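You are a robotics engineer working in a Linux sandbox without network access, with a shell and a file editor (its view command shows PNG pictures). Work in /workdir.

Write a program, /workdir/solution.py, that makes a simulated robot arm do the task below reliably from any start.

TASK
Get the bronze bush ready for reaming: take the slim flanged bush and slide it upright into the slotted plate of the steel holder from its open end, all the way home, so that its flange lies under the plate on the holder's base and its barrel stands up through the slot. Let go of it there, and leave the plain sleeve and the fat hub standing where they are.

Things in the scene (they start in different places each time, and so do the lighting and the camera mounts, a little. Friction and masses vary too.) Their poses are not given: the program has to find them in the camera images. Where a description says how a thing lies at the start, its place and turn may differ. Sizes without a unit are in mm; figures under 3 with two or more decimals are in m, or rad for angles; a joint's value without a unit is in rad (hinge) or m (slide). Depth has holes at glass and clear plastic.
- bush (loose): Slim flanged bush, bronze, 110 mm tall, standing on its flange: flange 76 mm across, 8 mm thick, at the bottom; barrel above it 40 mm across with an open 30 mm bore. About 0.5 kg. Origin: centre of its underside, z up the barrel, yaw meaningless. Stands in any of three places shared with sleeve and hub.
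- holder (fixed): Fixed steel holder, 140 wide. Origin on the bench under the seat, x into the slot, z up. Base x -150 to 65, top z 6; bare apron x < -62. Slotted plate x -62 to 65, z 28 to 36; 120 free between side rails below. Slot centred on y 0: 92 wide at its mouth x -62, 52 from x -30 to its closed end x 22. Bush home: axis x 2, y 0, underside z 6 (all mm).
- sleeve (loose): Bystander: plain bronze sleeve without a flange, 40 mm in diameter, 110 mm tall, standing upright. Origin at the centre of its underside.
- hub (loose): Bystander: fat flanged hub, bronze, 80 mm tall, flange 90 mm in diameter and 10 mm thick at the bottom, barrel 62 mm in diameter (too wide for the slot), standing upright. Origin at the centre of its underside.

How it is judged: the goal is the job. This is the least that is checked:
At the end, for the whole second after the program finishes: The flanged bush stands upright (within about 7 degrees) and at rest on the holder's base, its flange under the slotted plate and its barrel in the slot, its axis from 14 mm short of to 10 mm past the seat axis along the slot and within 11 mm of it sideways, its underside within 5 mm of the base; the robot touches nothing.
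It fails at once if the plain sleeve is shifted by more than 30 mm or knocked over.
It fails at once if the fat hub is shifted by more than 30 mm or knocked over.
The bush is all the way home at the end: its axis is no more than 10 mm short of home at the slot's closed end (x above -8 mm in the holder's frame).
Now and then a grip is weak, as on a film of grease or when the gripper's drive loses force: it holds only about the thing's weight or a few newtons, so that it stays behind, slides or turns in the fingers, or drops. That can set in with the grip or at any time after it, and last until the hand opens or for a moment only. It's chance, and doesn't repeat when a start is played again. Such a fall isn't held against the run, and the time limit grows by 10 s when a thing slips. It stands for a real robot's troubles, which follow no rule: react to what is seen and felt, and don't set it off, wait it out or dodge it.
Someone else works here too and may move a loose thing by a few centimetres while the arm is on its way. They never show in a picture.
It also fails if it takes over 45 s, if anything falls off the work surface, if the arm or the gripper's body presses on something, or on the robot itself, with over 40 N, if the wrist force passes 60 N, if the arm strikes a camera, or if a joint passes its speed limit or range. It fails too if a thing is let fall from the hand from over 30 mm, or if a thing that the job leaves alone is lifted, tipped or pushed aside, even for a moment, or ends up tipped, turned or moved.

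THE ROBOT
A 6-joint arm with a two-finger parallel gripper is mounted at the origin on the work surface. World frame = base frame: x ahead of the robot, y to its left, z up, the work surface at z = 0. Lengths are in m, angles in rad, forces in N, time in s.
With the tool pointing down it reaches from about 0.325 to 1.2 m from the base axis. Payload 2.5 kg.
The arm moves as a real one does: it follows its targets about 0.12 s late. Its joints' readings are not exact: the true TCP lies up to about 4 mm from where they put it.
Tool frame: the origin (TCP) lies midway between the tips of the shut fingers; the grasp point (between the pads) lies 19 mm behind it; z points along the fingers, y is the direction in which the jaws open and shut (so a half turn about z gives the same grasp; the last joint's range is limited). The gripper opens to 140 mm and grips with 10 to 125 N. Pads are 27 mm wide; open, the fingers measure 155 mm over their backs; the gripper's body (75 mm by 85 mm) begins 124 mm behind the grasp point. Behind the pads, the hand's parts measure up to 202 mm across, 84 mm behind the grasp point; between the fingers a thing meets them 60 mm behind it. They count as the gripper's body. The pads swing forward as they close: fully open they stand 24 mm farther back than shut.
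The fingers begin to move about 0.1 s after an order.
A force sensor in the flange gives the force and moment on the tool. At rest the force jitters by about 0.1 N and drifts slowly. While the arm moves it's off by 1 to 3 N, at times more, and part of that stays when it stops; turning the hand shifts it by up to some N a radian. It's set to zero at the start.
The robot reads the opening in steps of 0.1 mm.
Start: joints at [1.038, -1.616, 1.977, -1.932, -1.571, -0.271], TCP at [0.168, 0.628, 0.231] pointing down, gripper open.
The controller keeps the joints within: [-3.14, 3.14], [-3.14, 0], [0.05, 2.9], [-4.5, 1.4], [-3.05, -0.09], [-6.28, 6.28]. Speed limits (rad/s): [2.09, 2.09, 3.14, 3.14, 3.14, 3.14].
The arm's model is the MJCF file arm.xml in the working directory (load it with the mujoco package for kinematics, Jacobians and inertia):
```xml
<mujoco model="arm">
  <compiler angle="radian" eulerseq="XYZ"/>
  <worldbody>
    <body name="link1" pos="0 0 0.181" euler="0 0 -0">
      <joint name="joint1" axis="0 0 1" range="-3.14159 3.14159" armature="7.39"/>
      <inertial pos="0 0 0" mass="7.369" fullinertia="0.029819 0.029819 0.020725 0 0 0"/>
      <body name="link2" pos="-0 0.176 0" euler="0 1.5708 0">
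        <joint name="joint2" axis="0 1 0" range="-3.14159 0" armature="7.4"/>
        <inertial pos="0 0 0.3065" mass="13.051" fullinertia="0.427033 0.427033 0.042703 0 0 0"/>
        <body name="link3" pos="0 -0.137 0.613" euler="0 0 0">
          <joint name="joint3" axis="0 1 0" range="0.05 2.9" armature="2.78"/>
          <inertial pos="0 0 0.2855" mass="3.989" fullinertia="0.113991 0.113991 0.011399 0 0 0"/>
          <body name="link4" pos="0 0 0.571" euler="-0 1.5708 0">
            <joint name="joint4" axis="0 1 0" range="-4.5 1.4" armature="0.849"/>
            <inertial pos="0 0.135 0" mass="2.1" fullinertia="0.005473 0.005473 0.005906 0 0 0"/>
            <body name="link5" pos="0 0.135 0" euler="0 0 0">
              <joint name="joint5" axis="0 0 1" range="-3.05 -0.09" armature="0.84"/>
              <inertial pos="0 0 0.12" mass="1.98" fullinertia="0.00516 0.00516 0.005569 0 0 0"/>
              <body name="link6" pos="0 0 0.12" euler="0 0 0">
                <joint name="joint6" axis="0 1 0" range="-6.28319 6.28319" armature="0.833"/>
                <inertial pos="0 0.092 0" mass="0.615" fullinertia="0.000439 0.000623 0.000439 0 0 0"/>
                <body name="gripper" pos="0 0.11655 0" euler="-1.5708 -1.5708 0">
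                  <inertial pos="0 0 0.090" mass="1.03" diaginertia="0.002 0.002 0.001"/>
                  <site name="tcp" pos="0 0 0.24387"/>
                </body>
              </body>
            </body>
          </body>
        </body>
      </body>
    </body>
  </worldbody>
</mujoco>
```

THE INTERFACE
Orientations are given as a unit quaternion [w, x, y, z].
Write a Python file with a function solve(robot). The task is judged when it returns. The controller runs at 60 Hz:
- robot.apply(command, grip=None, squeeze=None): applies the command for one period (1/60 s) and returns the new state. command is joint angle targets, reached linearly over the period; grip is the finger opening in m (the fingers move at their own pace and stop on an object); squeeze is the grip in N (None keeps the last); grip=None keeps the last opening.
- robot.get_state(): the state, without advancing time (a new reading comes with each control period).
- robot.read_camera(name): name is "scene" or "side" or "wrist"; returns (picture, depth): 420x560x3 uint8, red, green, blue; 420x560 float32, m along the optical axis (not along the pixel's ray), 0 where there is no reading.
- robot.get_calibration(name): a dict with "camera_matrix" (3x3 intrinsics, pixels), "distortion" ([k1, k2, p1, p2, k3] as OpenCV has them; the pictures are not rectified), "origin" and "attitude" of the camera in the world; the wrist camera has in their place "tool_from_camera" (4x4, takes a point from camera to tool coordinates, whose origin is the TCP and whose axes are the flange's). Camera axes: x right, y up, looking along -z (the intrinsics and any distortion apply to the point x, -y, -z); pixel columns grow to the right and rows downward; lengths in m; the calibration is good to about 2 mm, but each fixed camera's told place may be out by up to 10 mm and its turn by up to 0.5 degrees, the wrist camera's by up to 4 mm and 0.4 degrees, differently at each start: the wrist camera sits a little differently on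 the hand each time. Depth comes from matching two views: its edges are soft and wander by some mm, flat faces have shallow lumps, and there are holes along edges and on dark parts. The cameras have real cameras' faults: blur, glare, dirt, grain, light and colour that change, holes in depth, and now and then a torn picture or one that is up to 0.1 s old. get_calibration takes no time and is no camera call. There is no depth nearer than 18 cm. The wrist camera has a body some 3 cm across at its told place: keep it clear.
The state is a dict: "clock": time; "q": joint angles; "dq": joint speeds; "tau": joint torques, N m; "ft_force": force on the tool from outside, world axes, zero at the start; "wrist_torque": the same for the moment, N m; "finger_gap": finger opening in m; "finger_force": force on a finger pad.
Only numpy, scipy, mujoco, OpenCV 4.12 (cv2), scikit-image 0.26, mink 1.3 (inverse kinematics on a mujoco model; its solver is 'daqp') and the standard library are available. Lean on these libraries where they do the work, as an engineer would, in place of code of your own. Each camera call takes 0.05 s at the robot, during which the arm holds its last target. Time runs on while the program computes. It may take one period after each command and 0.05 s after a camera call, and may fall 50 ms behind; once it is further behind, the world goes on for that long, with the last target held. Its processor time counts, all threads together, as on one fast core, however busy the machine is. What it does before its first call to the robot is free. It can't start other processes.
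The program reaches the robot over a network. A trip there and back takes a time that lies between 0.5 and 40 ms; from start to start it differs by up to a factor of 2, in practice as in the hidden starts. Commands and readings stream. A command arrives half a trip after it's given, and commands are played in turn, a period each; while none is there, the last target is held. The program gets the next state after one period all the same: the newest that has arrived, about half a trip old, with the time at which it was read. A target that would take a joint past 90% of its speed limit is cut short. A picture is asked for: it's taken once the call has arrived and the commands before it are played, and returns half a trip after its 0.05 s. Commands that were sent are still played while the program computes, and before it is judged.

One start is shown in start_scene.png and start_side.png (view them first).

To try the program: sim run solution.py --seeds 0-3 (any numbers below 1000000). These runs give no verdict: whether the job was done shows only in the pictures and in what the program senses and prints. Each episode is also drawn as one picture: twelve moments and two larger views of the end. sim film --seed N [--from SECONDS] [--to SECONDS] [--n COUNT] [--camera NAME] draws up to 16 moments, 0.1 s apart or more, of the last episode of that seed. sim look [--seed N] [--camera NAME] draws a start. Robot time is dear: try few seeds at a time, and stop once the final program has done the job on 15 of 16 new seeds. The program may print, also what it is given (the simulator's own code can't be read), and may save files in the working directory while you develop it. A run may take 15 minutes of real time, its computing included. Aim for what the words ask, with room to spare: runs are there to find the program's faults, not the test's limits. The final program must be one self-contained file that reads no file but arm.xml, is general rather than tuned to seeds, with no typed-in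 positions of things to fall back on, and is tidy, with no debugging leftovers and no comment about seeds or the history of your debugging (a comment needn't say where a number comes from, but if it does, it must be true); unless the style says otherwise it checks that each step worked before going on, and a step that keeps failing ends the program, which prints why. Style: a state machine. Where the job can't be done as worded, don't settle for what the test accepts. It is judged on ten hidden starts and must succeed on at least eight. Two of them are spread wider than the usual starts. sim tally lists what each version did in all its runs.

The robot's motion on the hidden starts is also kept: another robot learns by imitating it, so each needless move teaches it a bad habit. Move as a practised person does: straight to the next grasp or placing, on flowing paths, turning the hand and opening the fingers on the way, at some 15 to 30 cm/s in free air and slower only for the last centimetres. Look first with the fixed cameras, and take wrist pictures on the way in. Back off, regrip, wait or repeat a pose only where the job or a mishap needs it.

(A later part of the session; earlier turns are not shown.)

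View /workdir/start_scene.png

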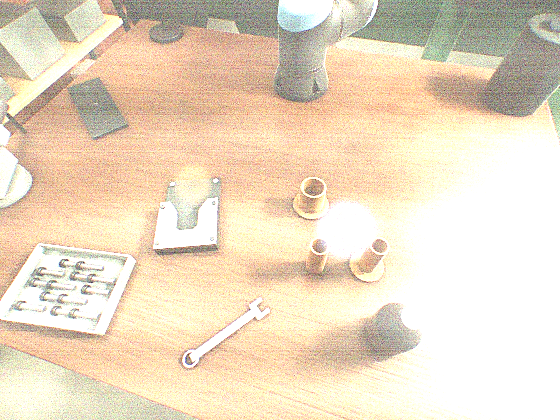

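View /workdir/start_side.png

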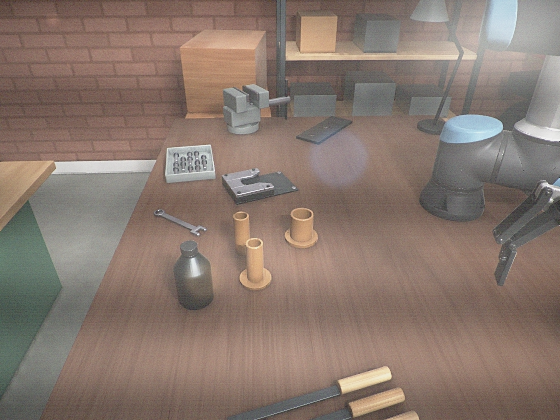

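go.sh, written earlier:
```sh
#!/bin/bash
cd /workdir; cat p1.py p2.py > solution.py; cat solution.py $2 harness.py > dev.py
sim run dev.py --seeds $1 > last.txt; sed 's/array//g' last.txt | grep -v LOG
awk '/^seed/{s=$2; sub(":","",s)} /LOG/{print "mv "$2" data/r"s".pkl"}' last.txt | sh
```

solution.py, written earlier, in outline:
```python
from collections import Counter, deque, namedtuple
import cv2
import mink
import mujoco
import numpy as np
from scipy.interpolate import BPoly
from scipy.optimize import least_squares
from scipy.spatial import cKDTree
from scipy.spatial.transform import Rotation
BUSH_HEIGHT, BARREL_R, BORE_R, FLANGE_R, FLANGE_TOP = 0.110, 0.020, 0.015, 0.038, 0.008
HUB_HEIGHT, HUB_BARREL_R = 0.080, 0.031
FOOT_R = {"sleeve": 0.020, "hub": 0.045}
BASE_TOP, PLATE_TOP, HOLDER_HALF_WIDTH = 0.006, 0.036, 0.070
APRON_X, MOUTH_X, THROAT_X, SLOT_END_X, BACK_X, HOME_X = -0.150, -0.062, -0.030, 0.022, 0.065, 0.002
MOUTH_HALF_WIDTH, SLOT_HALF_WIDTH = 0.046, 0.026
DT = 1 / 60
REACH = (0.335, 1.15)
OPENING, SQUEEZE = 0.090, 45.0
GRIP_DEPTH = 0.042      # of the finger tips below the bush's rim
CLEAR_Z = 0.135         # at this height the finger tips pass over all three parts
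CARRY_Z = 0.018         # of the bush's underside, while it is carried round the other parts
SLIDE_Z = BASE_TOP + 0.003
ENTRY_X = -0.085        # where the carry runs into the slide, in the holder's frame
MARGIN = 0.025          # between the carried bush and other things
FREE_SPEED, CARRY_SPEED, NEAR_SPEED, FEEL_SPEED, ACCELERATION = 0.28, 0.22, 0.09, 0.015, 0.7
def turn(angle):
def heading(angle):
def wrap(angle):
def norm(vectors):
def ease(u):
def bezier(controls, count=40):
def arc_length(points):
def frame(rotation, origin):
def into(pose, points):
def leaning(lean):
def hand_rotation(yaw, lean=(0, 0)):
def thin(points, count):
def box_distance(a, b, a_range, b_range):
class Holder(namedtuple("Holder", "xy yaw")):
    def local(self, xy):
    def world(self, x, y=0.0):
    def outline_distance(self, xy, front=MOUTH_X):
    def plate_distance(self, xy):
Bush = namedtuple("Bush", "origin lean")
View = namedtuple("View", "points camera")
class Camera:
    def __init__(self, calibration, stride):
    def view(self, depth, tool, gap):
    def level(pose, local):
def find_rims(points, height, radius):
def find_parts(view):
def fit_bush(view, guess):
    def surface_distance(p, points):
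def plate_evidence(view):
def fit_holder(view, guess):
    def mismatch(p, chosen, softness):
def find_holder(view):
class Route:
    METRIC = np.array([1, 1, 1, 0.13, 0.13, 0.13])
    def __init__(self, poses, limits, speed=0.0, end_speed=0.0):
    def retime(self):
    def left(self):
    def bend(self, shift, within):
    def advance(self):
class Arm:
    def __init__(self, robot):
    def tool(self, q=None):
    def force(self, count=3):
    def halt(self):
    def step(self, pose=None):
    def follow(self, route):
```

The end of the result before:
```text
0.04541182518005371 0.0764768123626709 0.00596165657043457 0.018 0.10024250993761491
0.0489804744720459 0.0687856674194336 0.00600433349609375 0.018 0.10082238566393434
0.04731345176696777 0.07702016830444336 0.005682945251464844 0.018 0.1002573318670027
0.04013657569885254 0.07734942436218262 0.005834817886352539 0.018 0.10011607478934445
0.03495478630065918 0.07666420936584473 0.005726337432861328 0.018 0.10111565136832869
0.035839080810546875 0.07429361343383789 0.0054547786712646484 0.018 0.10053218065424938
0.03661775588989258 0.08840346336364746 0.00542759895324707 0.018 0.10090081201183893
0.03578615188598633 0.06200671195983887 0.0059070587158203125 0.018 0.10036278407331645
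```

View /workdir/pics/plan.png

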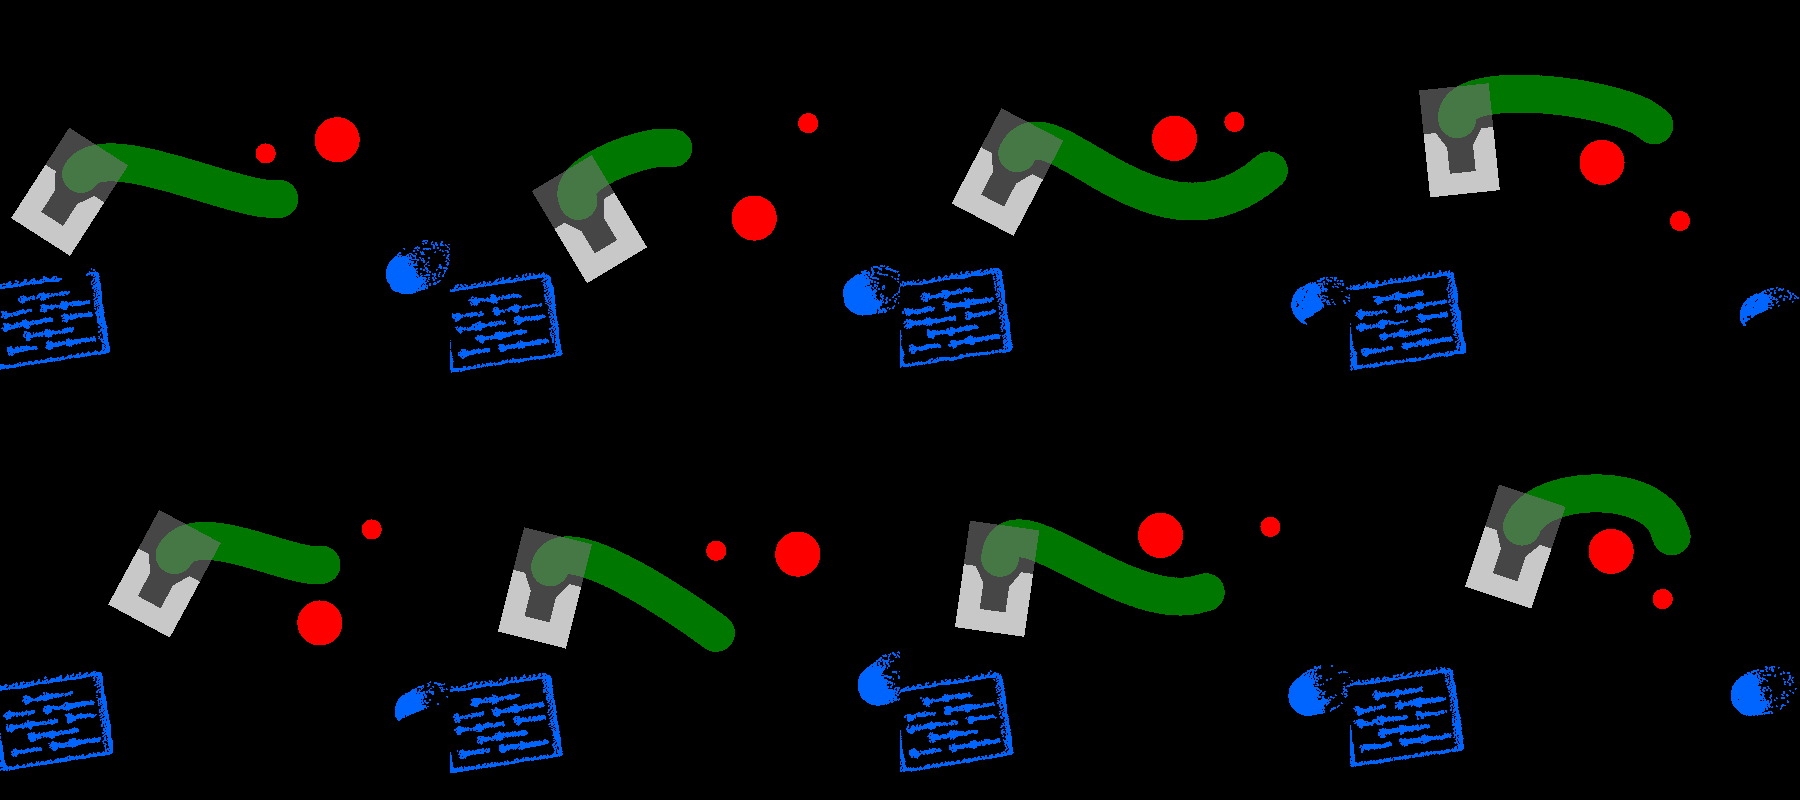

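```bash
cd /workdir; ./go.sh 0-1; ls pics
```

```text
seed 0: ran (11.35 s, 0.17 s of it while the program computed)
  peaks (forces smoothed over 0.04 s; joint_speed as a share of its limit): {'wrist_N': 29.16, 'joint_speed': 0.23}
  printed:
     0.06 s  survey
     0.13 s  {'hub': ([0.4789, 0.2735]), 'sleeve': ([0.5058, 0.1303]), 'bush': ([0.5971, 0.1568])} Holder(xy=([ 0.6178, -0.2848]), yaw=np.float64(-0.582662389365721))
     0.13 s  approach
     2.67 s     {'hub': ([0.4834, 0.2717]), 'sleeve': ([0.5079, 0.1285])} [0.5985 0.1539] Bush(origin=([ 0.5985,  0.1533, -0.0003]), lean=([0.0004, 0.0025]))
     3.34 s     {} [0.5975 0.1576] Bush(origin=([ 0.5969,  0.1578, -0.0004]), lean=([-0.0102, -0.0015]))
     4.06 s  grip
     4.49 s     held Bush(origin=([ 0.5912,  0.1538, -0.0003]), lean=([-0.0077, -0.0097])) [-0.0033  0.007   0.0684]
     4.49 s  carry
     6.64 s  slide
     6.72 s     held Bush(origin=([ 0.5378, -0.227 ,  0.0125]), lean=([-0.0099, -0.0074])) [-0.0029  0.0066  0.0686]
     6.72 s  Holder(xy=([ 0.6193, -0.2866]), yaw=np.float64(-0.5716408963724416))
     8.45 s  contact 0.005514944907193883
     8.45 s  seat
     8.93 s     held Bush(origin=([ 0.62  , -0.2868,  0.0058]), lean=([-0.0051, -0.001 ])) [-0.0035  0.0066  0.0686]
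     8.93 s  Holder(xy=([ 0.6161, -0.2806]), yaw=np.float64(-0.5682089202056937)) [ 0.0066 -0.0032]
     8.93 s  release
    10.04 s     {} [ 0.6194 -0.2814] Bush(origin=([ 0.6177, -0.2799,  0.0055]), lean=([0.004, 0.005]))
    10.04 s  Holder(xy=([ 0.6156, -0.28  ]), yaw=np.float64(-0.570868829720712)) [0.0017 0.0012]
seed 1: ran (9.4 s, 0.17 s of it while the program computed)
  peaks (forces smoothed over 0.04 s; joint_speed as a share of its limit): {'wrist_N': 29.98, 'joint_speed': 0.3}
  printed:
     0.05 s  survey
     0.12 s  {'hub': ([0.6344, 0.2078]), 'sleeve': ([0.445 , 0.3148]), 'bush': ([0.4949, 0.0449])} Holder(xy=([ 0.6739, -0.1009]), yaw=np.float64(0.5384326391144699))
     0.12 s  approach
     2.64 s     {'sleeve': ([0.4589, 0.289 ])} [0.5007 0.0194] Bush(origin=([ 0.5   ,  0.0178, -0.0001]), lean=([0.0002, 0.0073]))
     3.38 s     {} [0.4898 0.0454] Bush(origin=([ 0.4884,  0.0451, -0.0002]), lean=([-0.0027,  0.0005]))
     4.18 s  grip
     4.61 s     held Bush(origin=([ 0.4881,  0.0473, -0.0001]), lean=([0.0011, 0.0001])) [ 0.0006 -0.0021  0.0681]
     4.61 s  carry
     6.08 s  slide
     6.16 s     held Bush(origin=([ 0.591 , -0.147 ,  0.0132]), lean=([0.0009, 0.0042])) [ 0.0004 -0.0023  0.0685]
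     6.16 s  Holder(xy=([ 0.6806, -0.0998]), yaw=np.float64(0.5483407922942672))
     6.88 s  contact 0.0370942732911384
     6.88 s  seat
     6.98 s     held Bush(origin=([ 0.6414, -0.1191,  0.0073]), lean=([-0.004 ,  0.0422])) [-0.0029 -0.0033  0.0685]
     6.98 s  Holder(xy=([ 0.6646, -0.0972]), yaw=np.float64(0.5505574897573132)) [-0.0313 -0.0065]
     6.98 s  release
     8.09 s     {} [ 0.6427 -0.118 ] Bush(origin=([ 0.6408, -0.118 ,  0.0058]), lean=([0.0054, 0.0043]))
     8.09 s  Holder(xy=([ 0.6651, -0.0971]), yaw=np.float64(0.5510718180941471)) [-0.0316 -0.0051]
seed 0 drawn, picture: /workdir/pics/film_10_0.png
seed 1 drawn, picture: /workdir/pics/film_10_1.png
2 run
film_10_0.png
film_10_1.png
hm.png
plan.png
scene.png
side.png
z.png
```

```bash
cd /workdir; cat > an.py <<'E'
from solution import *
import pickle,sys
np.set_printoptions(precision=1,suppress=True,linewidth=200,floatmode='fixed')
m=mujoco.MjModel.from_xml_path('arm.xml');cf=mink.Configuration(m)
def fk(q): cf.update(q);return cf.get_transform_frame_to_world('tcp','site').as_matrix()
def load(s): return pickle.load(open(f'data/r{s}.pkl','rb'))
def trace(s,a,b,k=1):
    for q,g,st in load(s)['steps'][::k]:
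        if a<=st['clock']<=b: print('%.3f'%st['clock'],fk(q)[:3,3]*1e3,fk(st['q'])[:3,3]*1e3,st['ft_force'],'%.1f %.1f'%(st['finger_gap']*1e3,st['finger_force']))
def pics(s):
    L=load(s);ims=[]
    for n,a,b,(rgb,dep) in L['pics']:
        print(n,a['clock'],b['clock'],fk(a['q'])[:3,3]*1e3,fk(b['q'])[:3,3]*1e3)
        if n=='wrist':
            im=cv2.applyColorMap(np.clip((dep-.17)/.3*255,0,255).astype(np.uint8),cv2.COLORMAP_TURBO);im[dep==0]=255
            ims.append(cv2.resize(np.vstack([rgb[...,::-1],im]),None,fx=.6,fy=.6))
    cv2.imwrite('pics/w.png',np.hstack(ims))
E
python -c "
from an import *
pics(1);trace(1,2.45,2.95);print();trace(1,5.95,6.3);print();pics(0);trace(0,4,9.4,4)"
```

View /workdir/pics/w.png

View /workdir/pics/film_10_0.png

```text
scene 0.05 0.125 [168.2 627.9 231.2] [168.2 627.9 231.2]
wrist 2.5667 2.6417 [434.2 154.0 220.4] [444.0 136.5 217.6]
wrist 3.3083 3.3833 [495.8  32.3 165.4] [497.9  26.8 155.6]
wrist 4.5333 4.6083 [488.5  45.3  67.9] [488.7  45.2  68.0]
wrist 6.075 6.1583 [ 581.1 -148.3   80.5] [ 591.8 -148.8   79.4]
wrist 6.9083 6.9833 [ 644.5 -121.3   75.2] [ 646.2 -120.1   75.3]
wrist 8.0167 8.0917 [ 644.9 -121.5  163.2] [ 644.8 -121.4  164.8]
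2.450 [436.0 150.0 220.0] [418.4 182.1 223.7] [-2.8 -1.4  0.3] 90.0 0.0
2.467 [438.2 146.0 219.4] [420.7 178.1 223.3] [-3.0 -1.2 -0.0] 90.0 0.0
2.483 [440.5 142.0 218.7] [422.9 174.1 222.9] [-2.1  0.3 -0.4] 90.0 0.0
2.500 [442.7 138.0 218.0] [425.2 170.1 222.4] [-2.4  0.8 -0.0] 90.0 0.0
2.517 [445.0 134.0 217.3] [427.4 166.1 222.0] [-3.2  0.2  2.2] 90.0 0.0
2.533 [447.2 130.0 216.5] [429.7 162.1 221.5] [-3.7  1.3  0.3] 90.0 0.0
2.550 [449.4 126.0 215.7] [431.9 158.0 221.0] [-2.8  0.6 -0.6] 90.0 0.0
2.567 [451.6 122.1 214.8] [434.2 154.0 220.4] [-2.7  0.2 -1.2] 90.0 0.0
2.658 [453.8 118.2 213.9] [445.7 133.4 217.0] [-1.1 -3.6  0.7] 90.0 0.0
2.675 [455.9 114.3 213.0] [447.0 130.8 216.5] [-0.6 -3.2  0.2] 90.0 0.0
2.692 [458.0 110.6 212.0] [448.1 128.8 216.0] [-1.8 -2.4  0.2] 90.0 0.0
2.708 [460.1 106.8 210.9] [449.1 126.9 215.7] [-3.4 -0.3  0.7] 90.0 0.0
2.725 [462.0 103.2 209.9] [450.1 125.0 215.3] [-4.1  0.1  0.4] 90.0 0.0
2.742 [463.9  99.6 208.8] [451.3 123.0 214.9] [-4.6  0.6  1.7] 90.0 0.0
2.758 [465.8  96.0 207.7] [452.6 120.6 214.4] [-4.7  0.9  2.4] 90.0 0.0
2.775 [467.6  92.6 206.5] [454.1 118.0 213.8] [-5.0  1.3  1.9] 90.0 0.0
2.792 [469.3  89.1 205.4] [455.7 115.2 213.1] [-4.1  1.6  1.6] 90.0 0.0
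2.808 [471.0  85.8 204.2] [457.3 112.2 212.3] [-3.6  0.3  2.1] 90.0 0.0
2.825 [472.6  82.5 202.9] [459.1 109.0 211.4] [-3.5  0.2  1.3] 90.0 0.0
2.842 [474.2  79.3 201.6] [460.8 105.8 210.5] [-2.9 -0.1  0.9] 90.0 0.0
2.858 [475.7  76.1 200.3] [462.6 102.5 209.5] [-2.3  0.5 -0.7] 90.0 0.0
2.875 [477.2  73.1 198.9] [464.3  99.2 208.5] [-3.3  1.2  0.0] 90.0 0.0
2.892 [478.6  70.1 197.5] [466.1  95.9 207.4] [-4.2  0.6  0.9] 90.0 0.0
2.908 [480.0  67.1 196.1] [467.8  92.6 206.3] [-3.6 -0.7  0.0] 90.0 0.0
2.925 [481.4  64.2 194.6] [469.4  89.3 205.1] [-4.0 -0.5  0.7] 90.0 0.0
2.942 [482.7  61.5 193.0] [471.1  86.0 203.9] [-4.4 -0.5  1.2] 90.0 0.0

5.958 [ 584.0 -150.4   80.3] [ 564.0 -139.5   83.1] [-5.0 -2.0 -6.1] 38.5 44.6
5.975 [ 586.3 -150.6   80.1] [ 566.5 -141.4   82.7] [-5.9 -2.4 -5.5] 38.5 44.6
5.992 [ 588.6 -150.6   79.9] [ 569.0 -143.1   82.3] [-5.3 -2.9 -4.8] 38.5 44.6
6.008 [ 590.8 -150.3   79.7] [ 571.5 -144.6   81.9] [-3.6 -1.9 -5.0] 38.5 44.6
6.025 [ 593.0 -149.9   79.5] [ 574.0 -145.8   81.5] [-2.7 -2.3 -5.3] 38.5 44.6
6.042 [ 595.1 -149.3   79.4] [ 576.4 -146.9   81.2] [-2.7 -2.8 -4.5] 38.5 44.6
6.058 [ 597.0 -148.6   79.3] [ 578.8 -147.7   80.8] [-2.4 -2.5 -4.4] 38.5 44.6
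6.075 [ 598.6 -148.0   79.2] [ 581.1 -148.3   80.5] [-2.8 -2.8 -3.8] 38.5 44.6
6.175 [ 600.1 -147.4   79.2] [ 593.3 -148.7   79.3] [-2.1 -0.7 -5.0] 38.5 44.6
6.192 [ 601.4 -146.7   79.1] [ 594.5 -148.5   79.2] [-2.0  0.4 -5.5] 38.5 44.6
6.208 [ 602.5 -146.0   79.1] [ 595.4 -148.4   79.1] [-2.9 -0.0 -4.4] 38.5 44.6
6.225 [ 603.7 -145.4   79.1] [ 596.2 -148.2   79.0] [-3.8 -0.0 -4.8] 38.5 44.6
6.242 [ 604.8 -144.8   79.0] [ 596.9 -148.0   79.0] [-4.5 -0.6 -4.5] 38.5 44.6
6.258 [ 606.1 -144.1   79.0] [ 597.7 -147.7   78.9] [-4.6 -0.1 -4.9] 38.5 44.6
6.275 [ 607.4 -143.4   78.9] [ 598.5 -147.4   78.8] [-4.7 -0.9 -5.1] 38.5 44.6
6.292 [ 608.7 -142.7   78.9] [ 599.4 -147.0   78.7] [-4.4 -0.5 -5.6] 38.5 44.6

scene 0.0583 0.1333 [168.2 627.9 231.2] [168.2 627.9 231.2]
wrist 2.5917 2.6667 [515.5 246.9 220.7] [528.5 232.6 218.0]
wrist 3.2667 3.3417 [593.8 159.5 166.7] [596.3 156.3 155.9]
wrist 4.4083 4.4917 [597.1 158.4  67.9] [597.3 158.4  68.1]
wrist 6.6417 6.7167 [ 538.2 -211.3   81.6] [ 544.1 -222.8   80.1]
wrist 8.85 8.925 [ 626.6 -282.9   74.2] [ 626.8 -283.0   74.2]
wrist 9.9583 10.0417 [ 626.9 -283.1  162.3] [ 626.8 -283.0  163.9]
4.008 [596.8 158.5  72.3] [596.9 158.5  85.0] [ 4.9 -8.5 -0.0] 90.0 0.0
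4.075 [596.8 158.5  68.5] [596.8 158.5  78.5] [ 5.2 -9.9  0.4] 90.0 0.0
4.142 [596.8 158.5  67.6] [596.7 158.5  72.9] [  4.9 -10.7  -1.0] 90.0 0.0
4.208 [596.8 158.5  67.6] [596.6 158.5  69.5] [ 5.4 -9.5 -0.9] 85.9 0.0
4.275 [596.8 158.5  67.6] [596.6 158.5  68.1] [ 5.7 -9.8 -0.2] 69.7 0.0
4.342 [596.8 158.5  67.6] [596.7 158.5  67.7] [ 5.1 -9.9 -0.8] 53.1 0.0
4.408 [596.8 158.5  67.6] [597.1 158.4  67.9] [ -3.0 -13.0  13.7] 38.9 43.4
4.558 [596.8 158.4  68.3] [597.3 158.4  68.1] [ 5.4 -9.7  5.1] 38.8 45.3
4.625 [596.9 158.0  71.3] [597.3 158.4  68.2] [  6.5 -10.1  -1.1] 38.8 44.7
4.692 [597.2 155.9  76.7] [596.5 158.2  68.9] [ 4.2 -9.6 -6.4] 38.8 44.5
4.758 [598.0 151.0  81.7] [596.3 157.4  71.8] [ 4.8 -9.4 -6.9] 38.8 44.5
4.825 [599.3 143.1  84.8] [596.8 154.8  76.4] [ 4.8 -8.3 -6.1] 38.8 44.5
4.892 [600.7 132.0  86.2] [597.9 149.7  80.8] [ 4.9 -7.7 -4.7] 38.8 44.6
4.958 [600.5 118.6  86.4] [599.2 141.7  83.9] [ 4.6 -7.9 -4.4] 38.8 44.6
5.025 [598.7 104.2  86.4] [600.1 130.8  85.4] [ 5.9 -8.5 -4.7] 38.8 44.6
5.092 [596.2  89.7  86.4] [599.7 117.8  85.9] [ 4.6 -8.6 -6.4] 38.8 44.6
5.158 [593.2  75.4  86.4] [598.1 103.8  86.0] [  3.0 -10.4  -7.0] 38.8 44.6
5.225 [589.7  61.2  86.4] [595.6  89.6  86.0] [  6.8 -10.4  -5.0] 38.8 44.6
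5.292 [586.0  47.0  86.4] [592.7  75.2  86.0] [  6.0 -10.0  -5.5] 38.8 44.6
5.358 [582.1  32.8  86.4] [589.3  61.0  86.0] [ 5.1 -9.2 -4.1] 38.8 44.6
5.425 [578.1  18.8  86.4] [585.6  46.8  86.0] [ 4.6 -9.7 -5.7] 38.8 44.6
5.492 [573.9   4.7  86.4] [581.8  32.7  86.0] [  4.9 -10.6  -4.2] 38.8 44.6
5.558 [569.8  -9.4  86.4] [577.8  18.6  86.0] [ 5.0 -9.2 -3.7] 38.8 44.6
5.625 [565.6 -23.4  86.4] [573.7   4.6  86.1] [ 4.5 -8.9 -5.6] 38.8 44.6
5.692 [561.4 -37.4  86.4] [569.5  -9.5  86.0] [ 5.1 -9.6 -3.9] 38.8 44.6
5.758 [557.3 -51.5  86.4] [565.3 -23.5  86.0] [  4.7 -10.0  -5.2] 38.8 44.6
5.825 [553.3 -65.6  86.4] [561.2 -37.5  86.0] [  5.3 -10.6  -4.8] 38.8 44.6
5.892 [549.4 -79.7  86.4] [557.1 -51.6  86.0] [  4.9 -11.4  -4.1] 38.8 44.6
5.958 [545.7 -93.9  86.4] [553.1 -65.7  86.0] [ 5.6 -9.7 -4.2] 38.8 44.6
6.025 [ 542.3 -108.2   86.4] [549.3 -79.8  86.0] [ 4.5 -8.7 -4.0] 38.8 44.6
6.092 [ 539.2 -122.5   86.4] [545.6 -94.0  86.0] [ 5.5 -8.9 -5.9] 38.8 44.6
6.158 [ 536.4 -136.9   86.4] [ 542.2 -108.2   86.0] [ 3.5 -9.2 -4.7] 38.8 44.6
6.225 [ 534.2 -151.4   86.4] [ 539.1 -122.5   86.0] [  3.2 -11.6  -5.1] 38.8 44.6
6.292 [ 532.8 -166.0   86.4] [ 536.4 -136.9   86.0] [  3.3 -10.8  -4.0] 38.8 44.6
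6.358 [ 532.3 -180.6   85.8] [ 534.3 -151.3   86.0] [  4.3 -10.4  -4.9] 38.8 44.6
6.425 [ 533.3 -195.1   84.3] [ 533.0 -165.9   85.8] [ 2.6 -9.6 -5.7] 38.8 44.6
6.492 [ 536.3 -209.1   82.3] [ 532.8 -180.4   85.1] [ 2.5 -9.9 -5.8] 38.8 44.6
6.558 [ 541.6 -221.0   80.6] [ 534.0 -194.8   83.7] [  1.3 -12.0  -5.5] 38.8 44.6
6.625 [ 548.1 -229.4   79.6] [ 537.1 -208.2   82.0] [  2.7 -10.8  -4.7] 38.8 44.6
6.767 [ 554.0 -234.3   79.4] [ 547.0 -227.3   79.7] [  4.9 -12.6  -5.8] 38.8 44.6
6.833 [ 559.0 -237.7   79.2] [ 549.9 -230.6   79.2] [ 3.5 -9.9 -5.4] 38.8 44.6
6.900 [ 563.9 -241.2   78.9] [ 554.1 -234.0   78.9] [  3.4 -10.2  -2.6] 38.8 44.6
6.967 [ 568.8 -244.7   78.5] [ 558.8 -237.5   78.8] [  3.6 -10.3  -4.9] 38.8 44.6
7.033 [ 573.6 -248.2   78.0] [ 563.7 -241.0   78.5] [  5.0 -11.4  -5.4] 38.8 44.6
7.100 [ 578.5 -251.7   77.7] [ 568.5 -244.5   78.1] [ 4.1 -9.0 -4.2] 38.8 44.6
7.167 [ 583.4 -255.1   77.4] [ 573.3 -248.0   77.7] [ 4.6 -8.8 -3.4] 38.8 44.6
7.233 [ 588.4 -258.4   77.4] [ 578.2 -251.5   77.3] [ 4.7 -8.7 -5.7] 38.8 44.6
7.300 [ 593.5 -261.7   77.4] [ 583.1 -254.9   77.1] [  4.3 -11.0  -5.7] 38.8 44.6
7.367 [ 598.5 -264.9   77.4] [ 588.1 -258.2   77.0] [ 4.5 -9.6 -4.9] 38.8 44.6
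7.433 [ 603.5 -268.1   77.4] [ 593.2 -261.4   77.0] [  4.4 -10.0  -5.3] 38.8 44.6
7.500 [ 607.9 -271.0   77.4] [ 598.2 -264.7   77.1] [ 4.6 -9.5 -4.3] 38.8 44.6
7.567 [ 611.6 -273.3   77.4] [ 603.0 -267.8   77.0] [ 4.8 -9.6 -5.4] 38.8 44.6
7.633 [ 614.5 -275.2   77.4] [ 607.3 -270.6   77.0] [ 4.4 -9.8 -5.5] 38.8 44.6
7.700 [ 617.0 -276.8   77.4] [ 611.0 -272.9   77.0] [ 4.6 -9.6 -5.7] 38.8 44.6
7.767 [ 618.9 -278.1   77.4] [ 614.0 -274.8   77.0] [ 4.8 -9.6 -5.3] 38.8 44.6
7.833 [ 620.5 -279.1   77.4] [ 616.5 -276.4   77.0] [ 4.5 -9.8 -4.6] 38.8 44.6
7.900 [ 621.9 -279.9   77.4] [ 618.5 -277.7   77.0] [ 4.6 -9.3 -4.7] 38.8 44.6
7.967 [ 622.9 -280.6   77.4] [ 620.1 -278.8   77.0] [  4.1 -10.4  -5.1] 38.8 44.6
8.033 [ 623.9 -281.2   77.4] [ 621.4 -279.6   76.9] [  4.3 -10.3  -5.1] 38.8 44.6
8.100 [ 624.7 -281.8   77.4] [ 622.5 -280.3   76.9] [ 5.1 -9.2 -4.6] 38.8 44.6
8.167 [ 625.6 -282.3   77.4] [ 623.5 -280.9   76.9] [ 4.0 -9.8 -4.9] 38.8 44.6
8.233 [ 626.4 -282.9   77.4] [ 624.4 -281.5   76.9] [  4.1 -10.1  -4.3] 38.8 44.6
8.300 [ 627.3 -283.4   77.4] [ 625.2 -282.1   76.9] [  4.3 -10.2  -4.7] 38.8 44.6
8.367 [ 628.1 -283.9   77.4] [ 626.1 -282.6   76.9] [  3.9 -10.9  -4.8] 38.8 44.6
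8.433 [ 628.9 -284.5   77.4] [ 626.8 -283.1   76.9] [ 0.7 -8.8 -3.7] 38.8 44.6
8.500 [ 627.0 -283.1   76.7] [ 627.3 -283.3   76.6] [-0.8 -6.3 -3.2] 38.8 44.7
8.567 [ 627.0 -283.1   76.1] [ 627.0 -283.1   76.3] [ 1.3 -8.0 -4.1] 38.8 44.7
8.633 [ 627.0 -283.1   75.4] [ 626.6 -282.9   76.0] [ 3.0 -9.6 -5.0] 38.8 44.6
8.700 [ 627.0 -283.1   74.7] [ 626.6 -282.8   75.5] [ 3.4 -9.6 -4.4] 38.8 44.6
8.767 [ 627.0 -283.1   74.1] [ 626.5 -282.8   74.9] [ 4.2 -9.6 -4.9] 38.8 44.6
8.833 [ 627.0 -283.1   73.4] [ 626.5 -282.8   74.2] [-0.5 -7.0  6.4] 38.8 45.5
8.975 [ 626.6 -282.9   74.2] [ 626.9 -283.1   74.2] [-9.6 -1.0 26.9] 38.8 47.2
9.042 [ 626.6 -282.9   74.2] [ 626.7 -282.9   74.3] [-2.8 -6.0  9.3] 38.8 45.8
9.108 [ 626.6 -282.9   74.2] [ 626.6 -282.8   74.2] [  3.8 -10.9  -0.0] 50.7 0.0
9.175 [ 626.6 -282.9   74.5] [ 626.6 -282.9   74.2] [  4.0 -10.7   0.3] 67.4 0.0
9.242 [ 626.6 -282.9   76.9] [ 626.6 -282.9   74.3] [  3.9 -10.6  -0.3] 69.9 0.0
9.308 [ 626.6 -282.9   82.3] [ 626.5 -282.8   75.1] [  4.3 -11.2  -1.0] 70.0 0.0
9.375 [ 626.6 -282.9   90.9] [ 626.4 -282.7   77.9] [  4.9 -10.1  -1.6] 70.0 0.0
```

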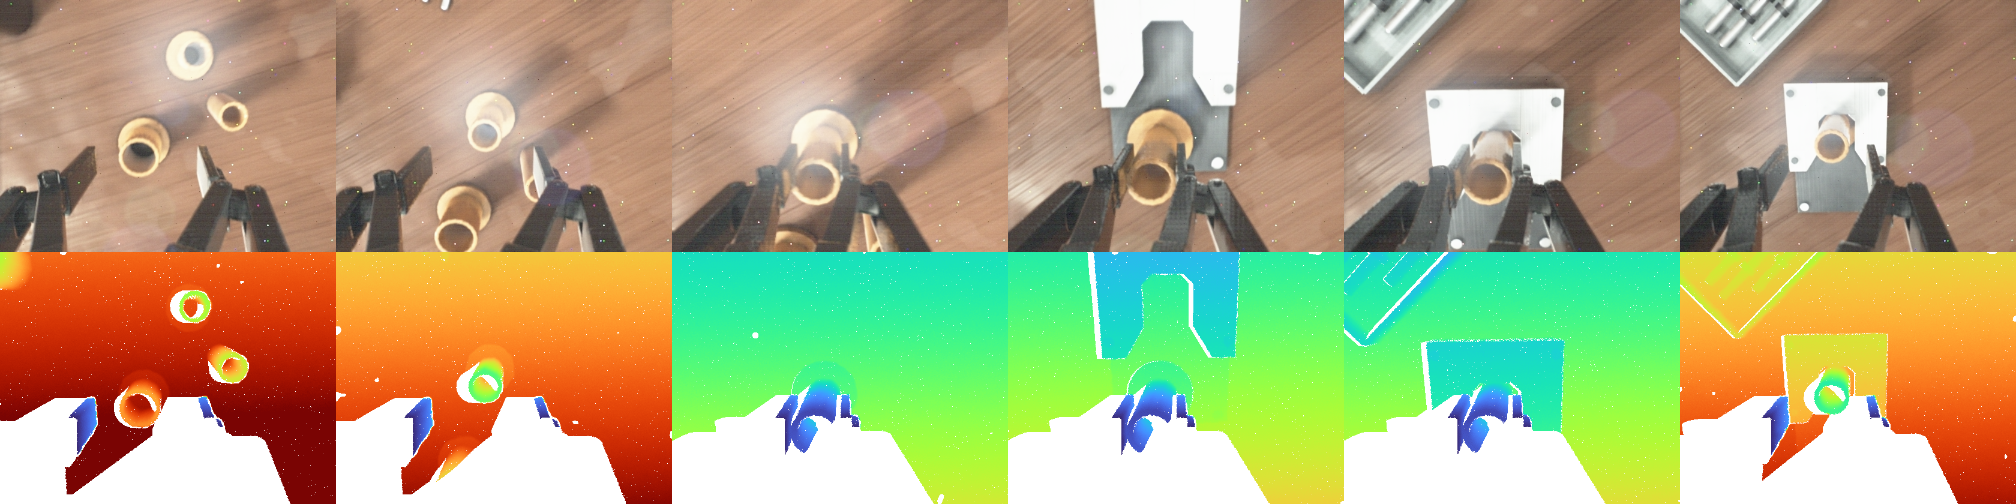

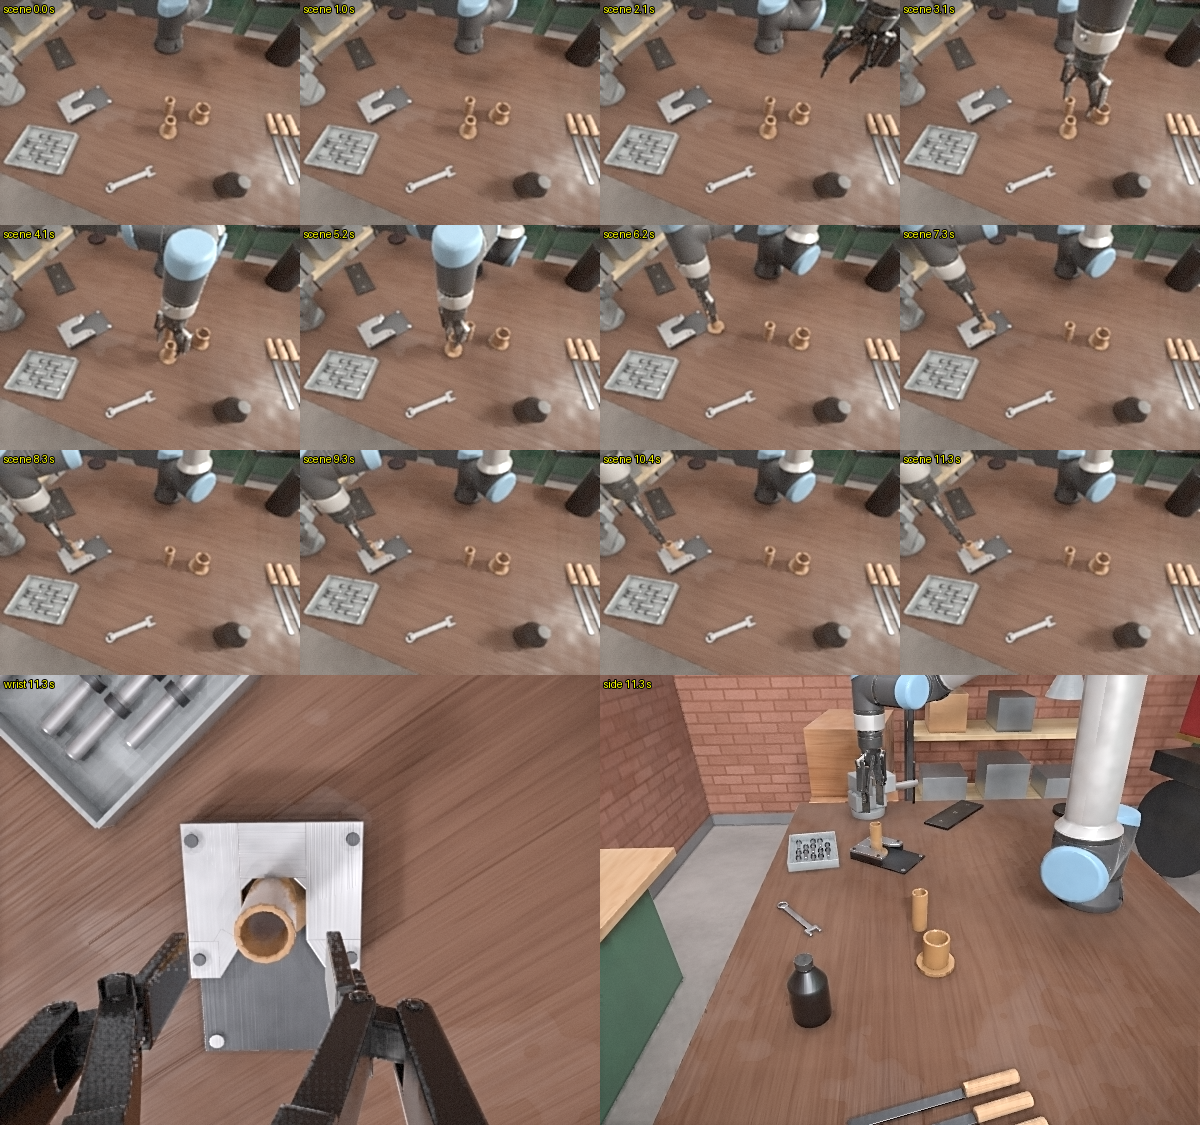

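```bash
cd /workdir; cat > t3.py <<'E'
from an import *
rows=[]
for s in (0,1):
    L=load(s);c=Camera(L['cal']['wrist'],2);ims=[]
    d=pickle.load(open(f'data/s{s}.pkl','rb'));T=fk(d['state']['q']);v=c.view(d['wrist']['fr'][0][1],T,.14);print('start dz',(v.camera-T@c.mount)[2]*1e3)
    for n,a,b,(rgb,dep) in L['pics'][1:]:
        T=fk(b['q']);v=c.view(dep,T,b['finger_gap']);print('dz',(v.camera-T@c.mount)[2]*1e3,'moved',(fk(a['q'])-T)[2,3]*1e3)
        tool=v.camera@np.linalg.inv(c.mount)
        dd=dep[::2,::2].ravel();P=(c.rays*dd[:,None])[dd>0]@v.camera[:3,:3].T+v.camera[:3,3]
        im=np.zeros((400,400,3),np.uint8)
        for Q,full in((P,0),(v.points,1)):
          Q=Q[Q[:,2]>.005];Q=Q[np.argsort(Q[:,2])];l=(Q[:,:2]-T[:2,3])@T[:2,:2];col=cv2.applyColorMap(np.clip(Q[:,2]/.125*255,0,255).astype(np.uint8)[None],cv2.COLORMAP_TURBO)[0]
          for p,k in zip(l,col):
            if abs(p).max()<.05: cv2.circle(im,(int(200+p[1]*4000),int(200-p[0]*4000)),1,k.tolist() if full else (120,120,120),-1)
        cv2.circle(im,(200,200),80,(255,255,255));ims.append(im)
    rows.append(np.hstack(ims[2:]))
cv2.imwrite('pics/w.png',np.vstack(rows))
E
python t3.py
```

View /workdir/pics/w.png

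```text
start dz [ 5.8  1.4  0.3 -2.6]
dz [ 4.3  1.9  0.5 -0.6] moved 2.778966964389035
dz [ 4.1  2.1  0.5 15.9] moved 10.81236671803254
dz [ 4.6  1.5  0.4 -2.0] moved -0.16445855396809983
dz [ 5.6  1.6  0.4 -1.0] moved 1.4289118898249964
dz [ 5.6  1.2  0.3 -1.8] moved 0.05525115887133891
dz [ 5.7  1.6  0.4 -3.1] moved -1.6641847506331242
start dz [ 2.0  1.9  0.5 -1.7]
dz [3.0 1.6 0.4 2.6] moved 2.8476118614386148
dz [3.2 1.3 0.3 4.9] moved 9.839138034498568
dz [ 2.1  0.7  0.2 -1.5] moved -0.10531983648959242
dz [3.3 0.4 0.1 0.8] moved 1.1281984663684408
dz [ 3.1 -1.5 -0.4 -1.3] moved -0.15259173901938095
dz [ 3.3  1.0  0.3 -2.2] moved -1.5991860364308053
```

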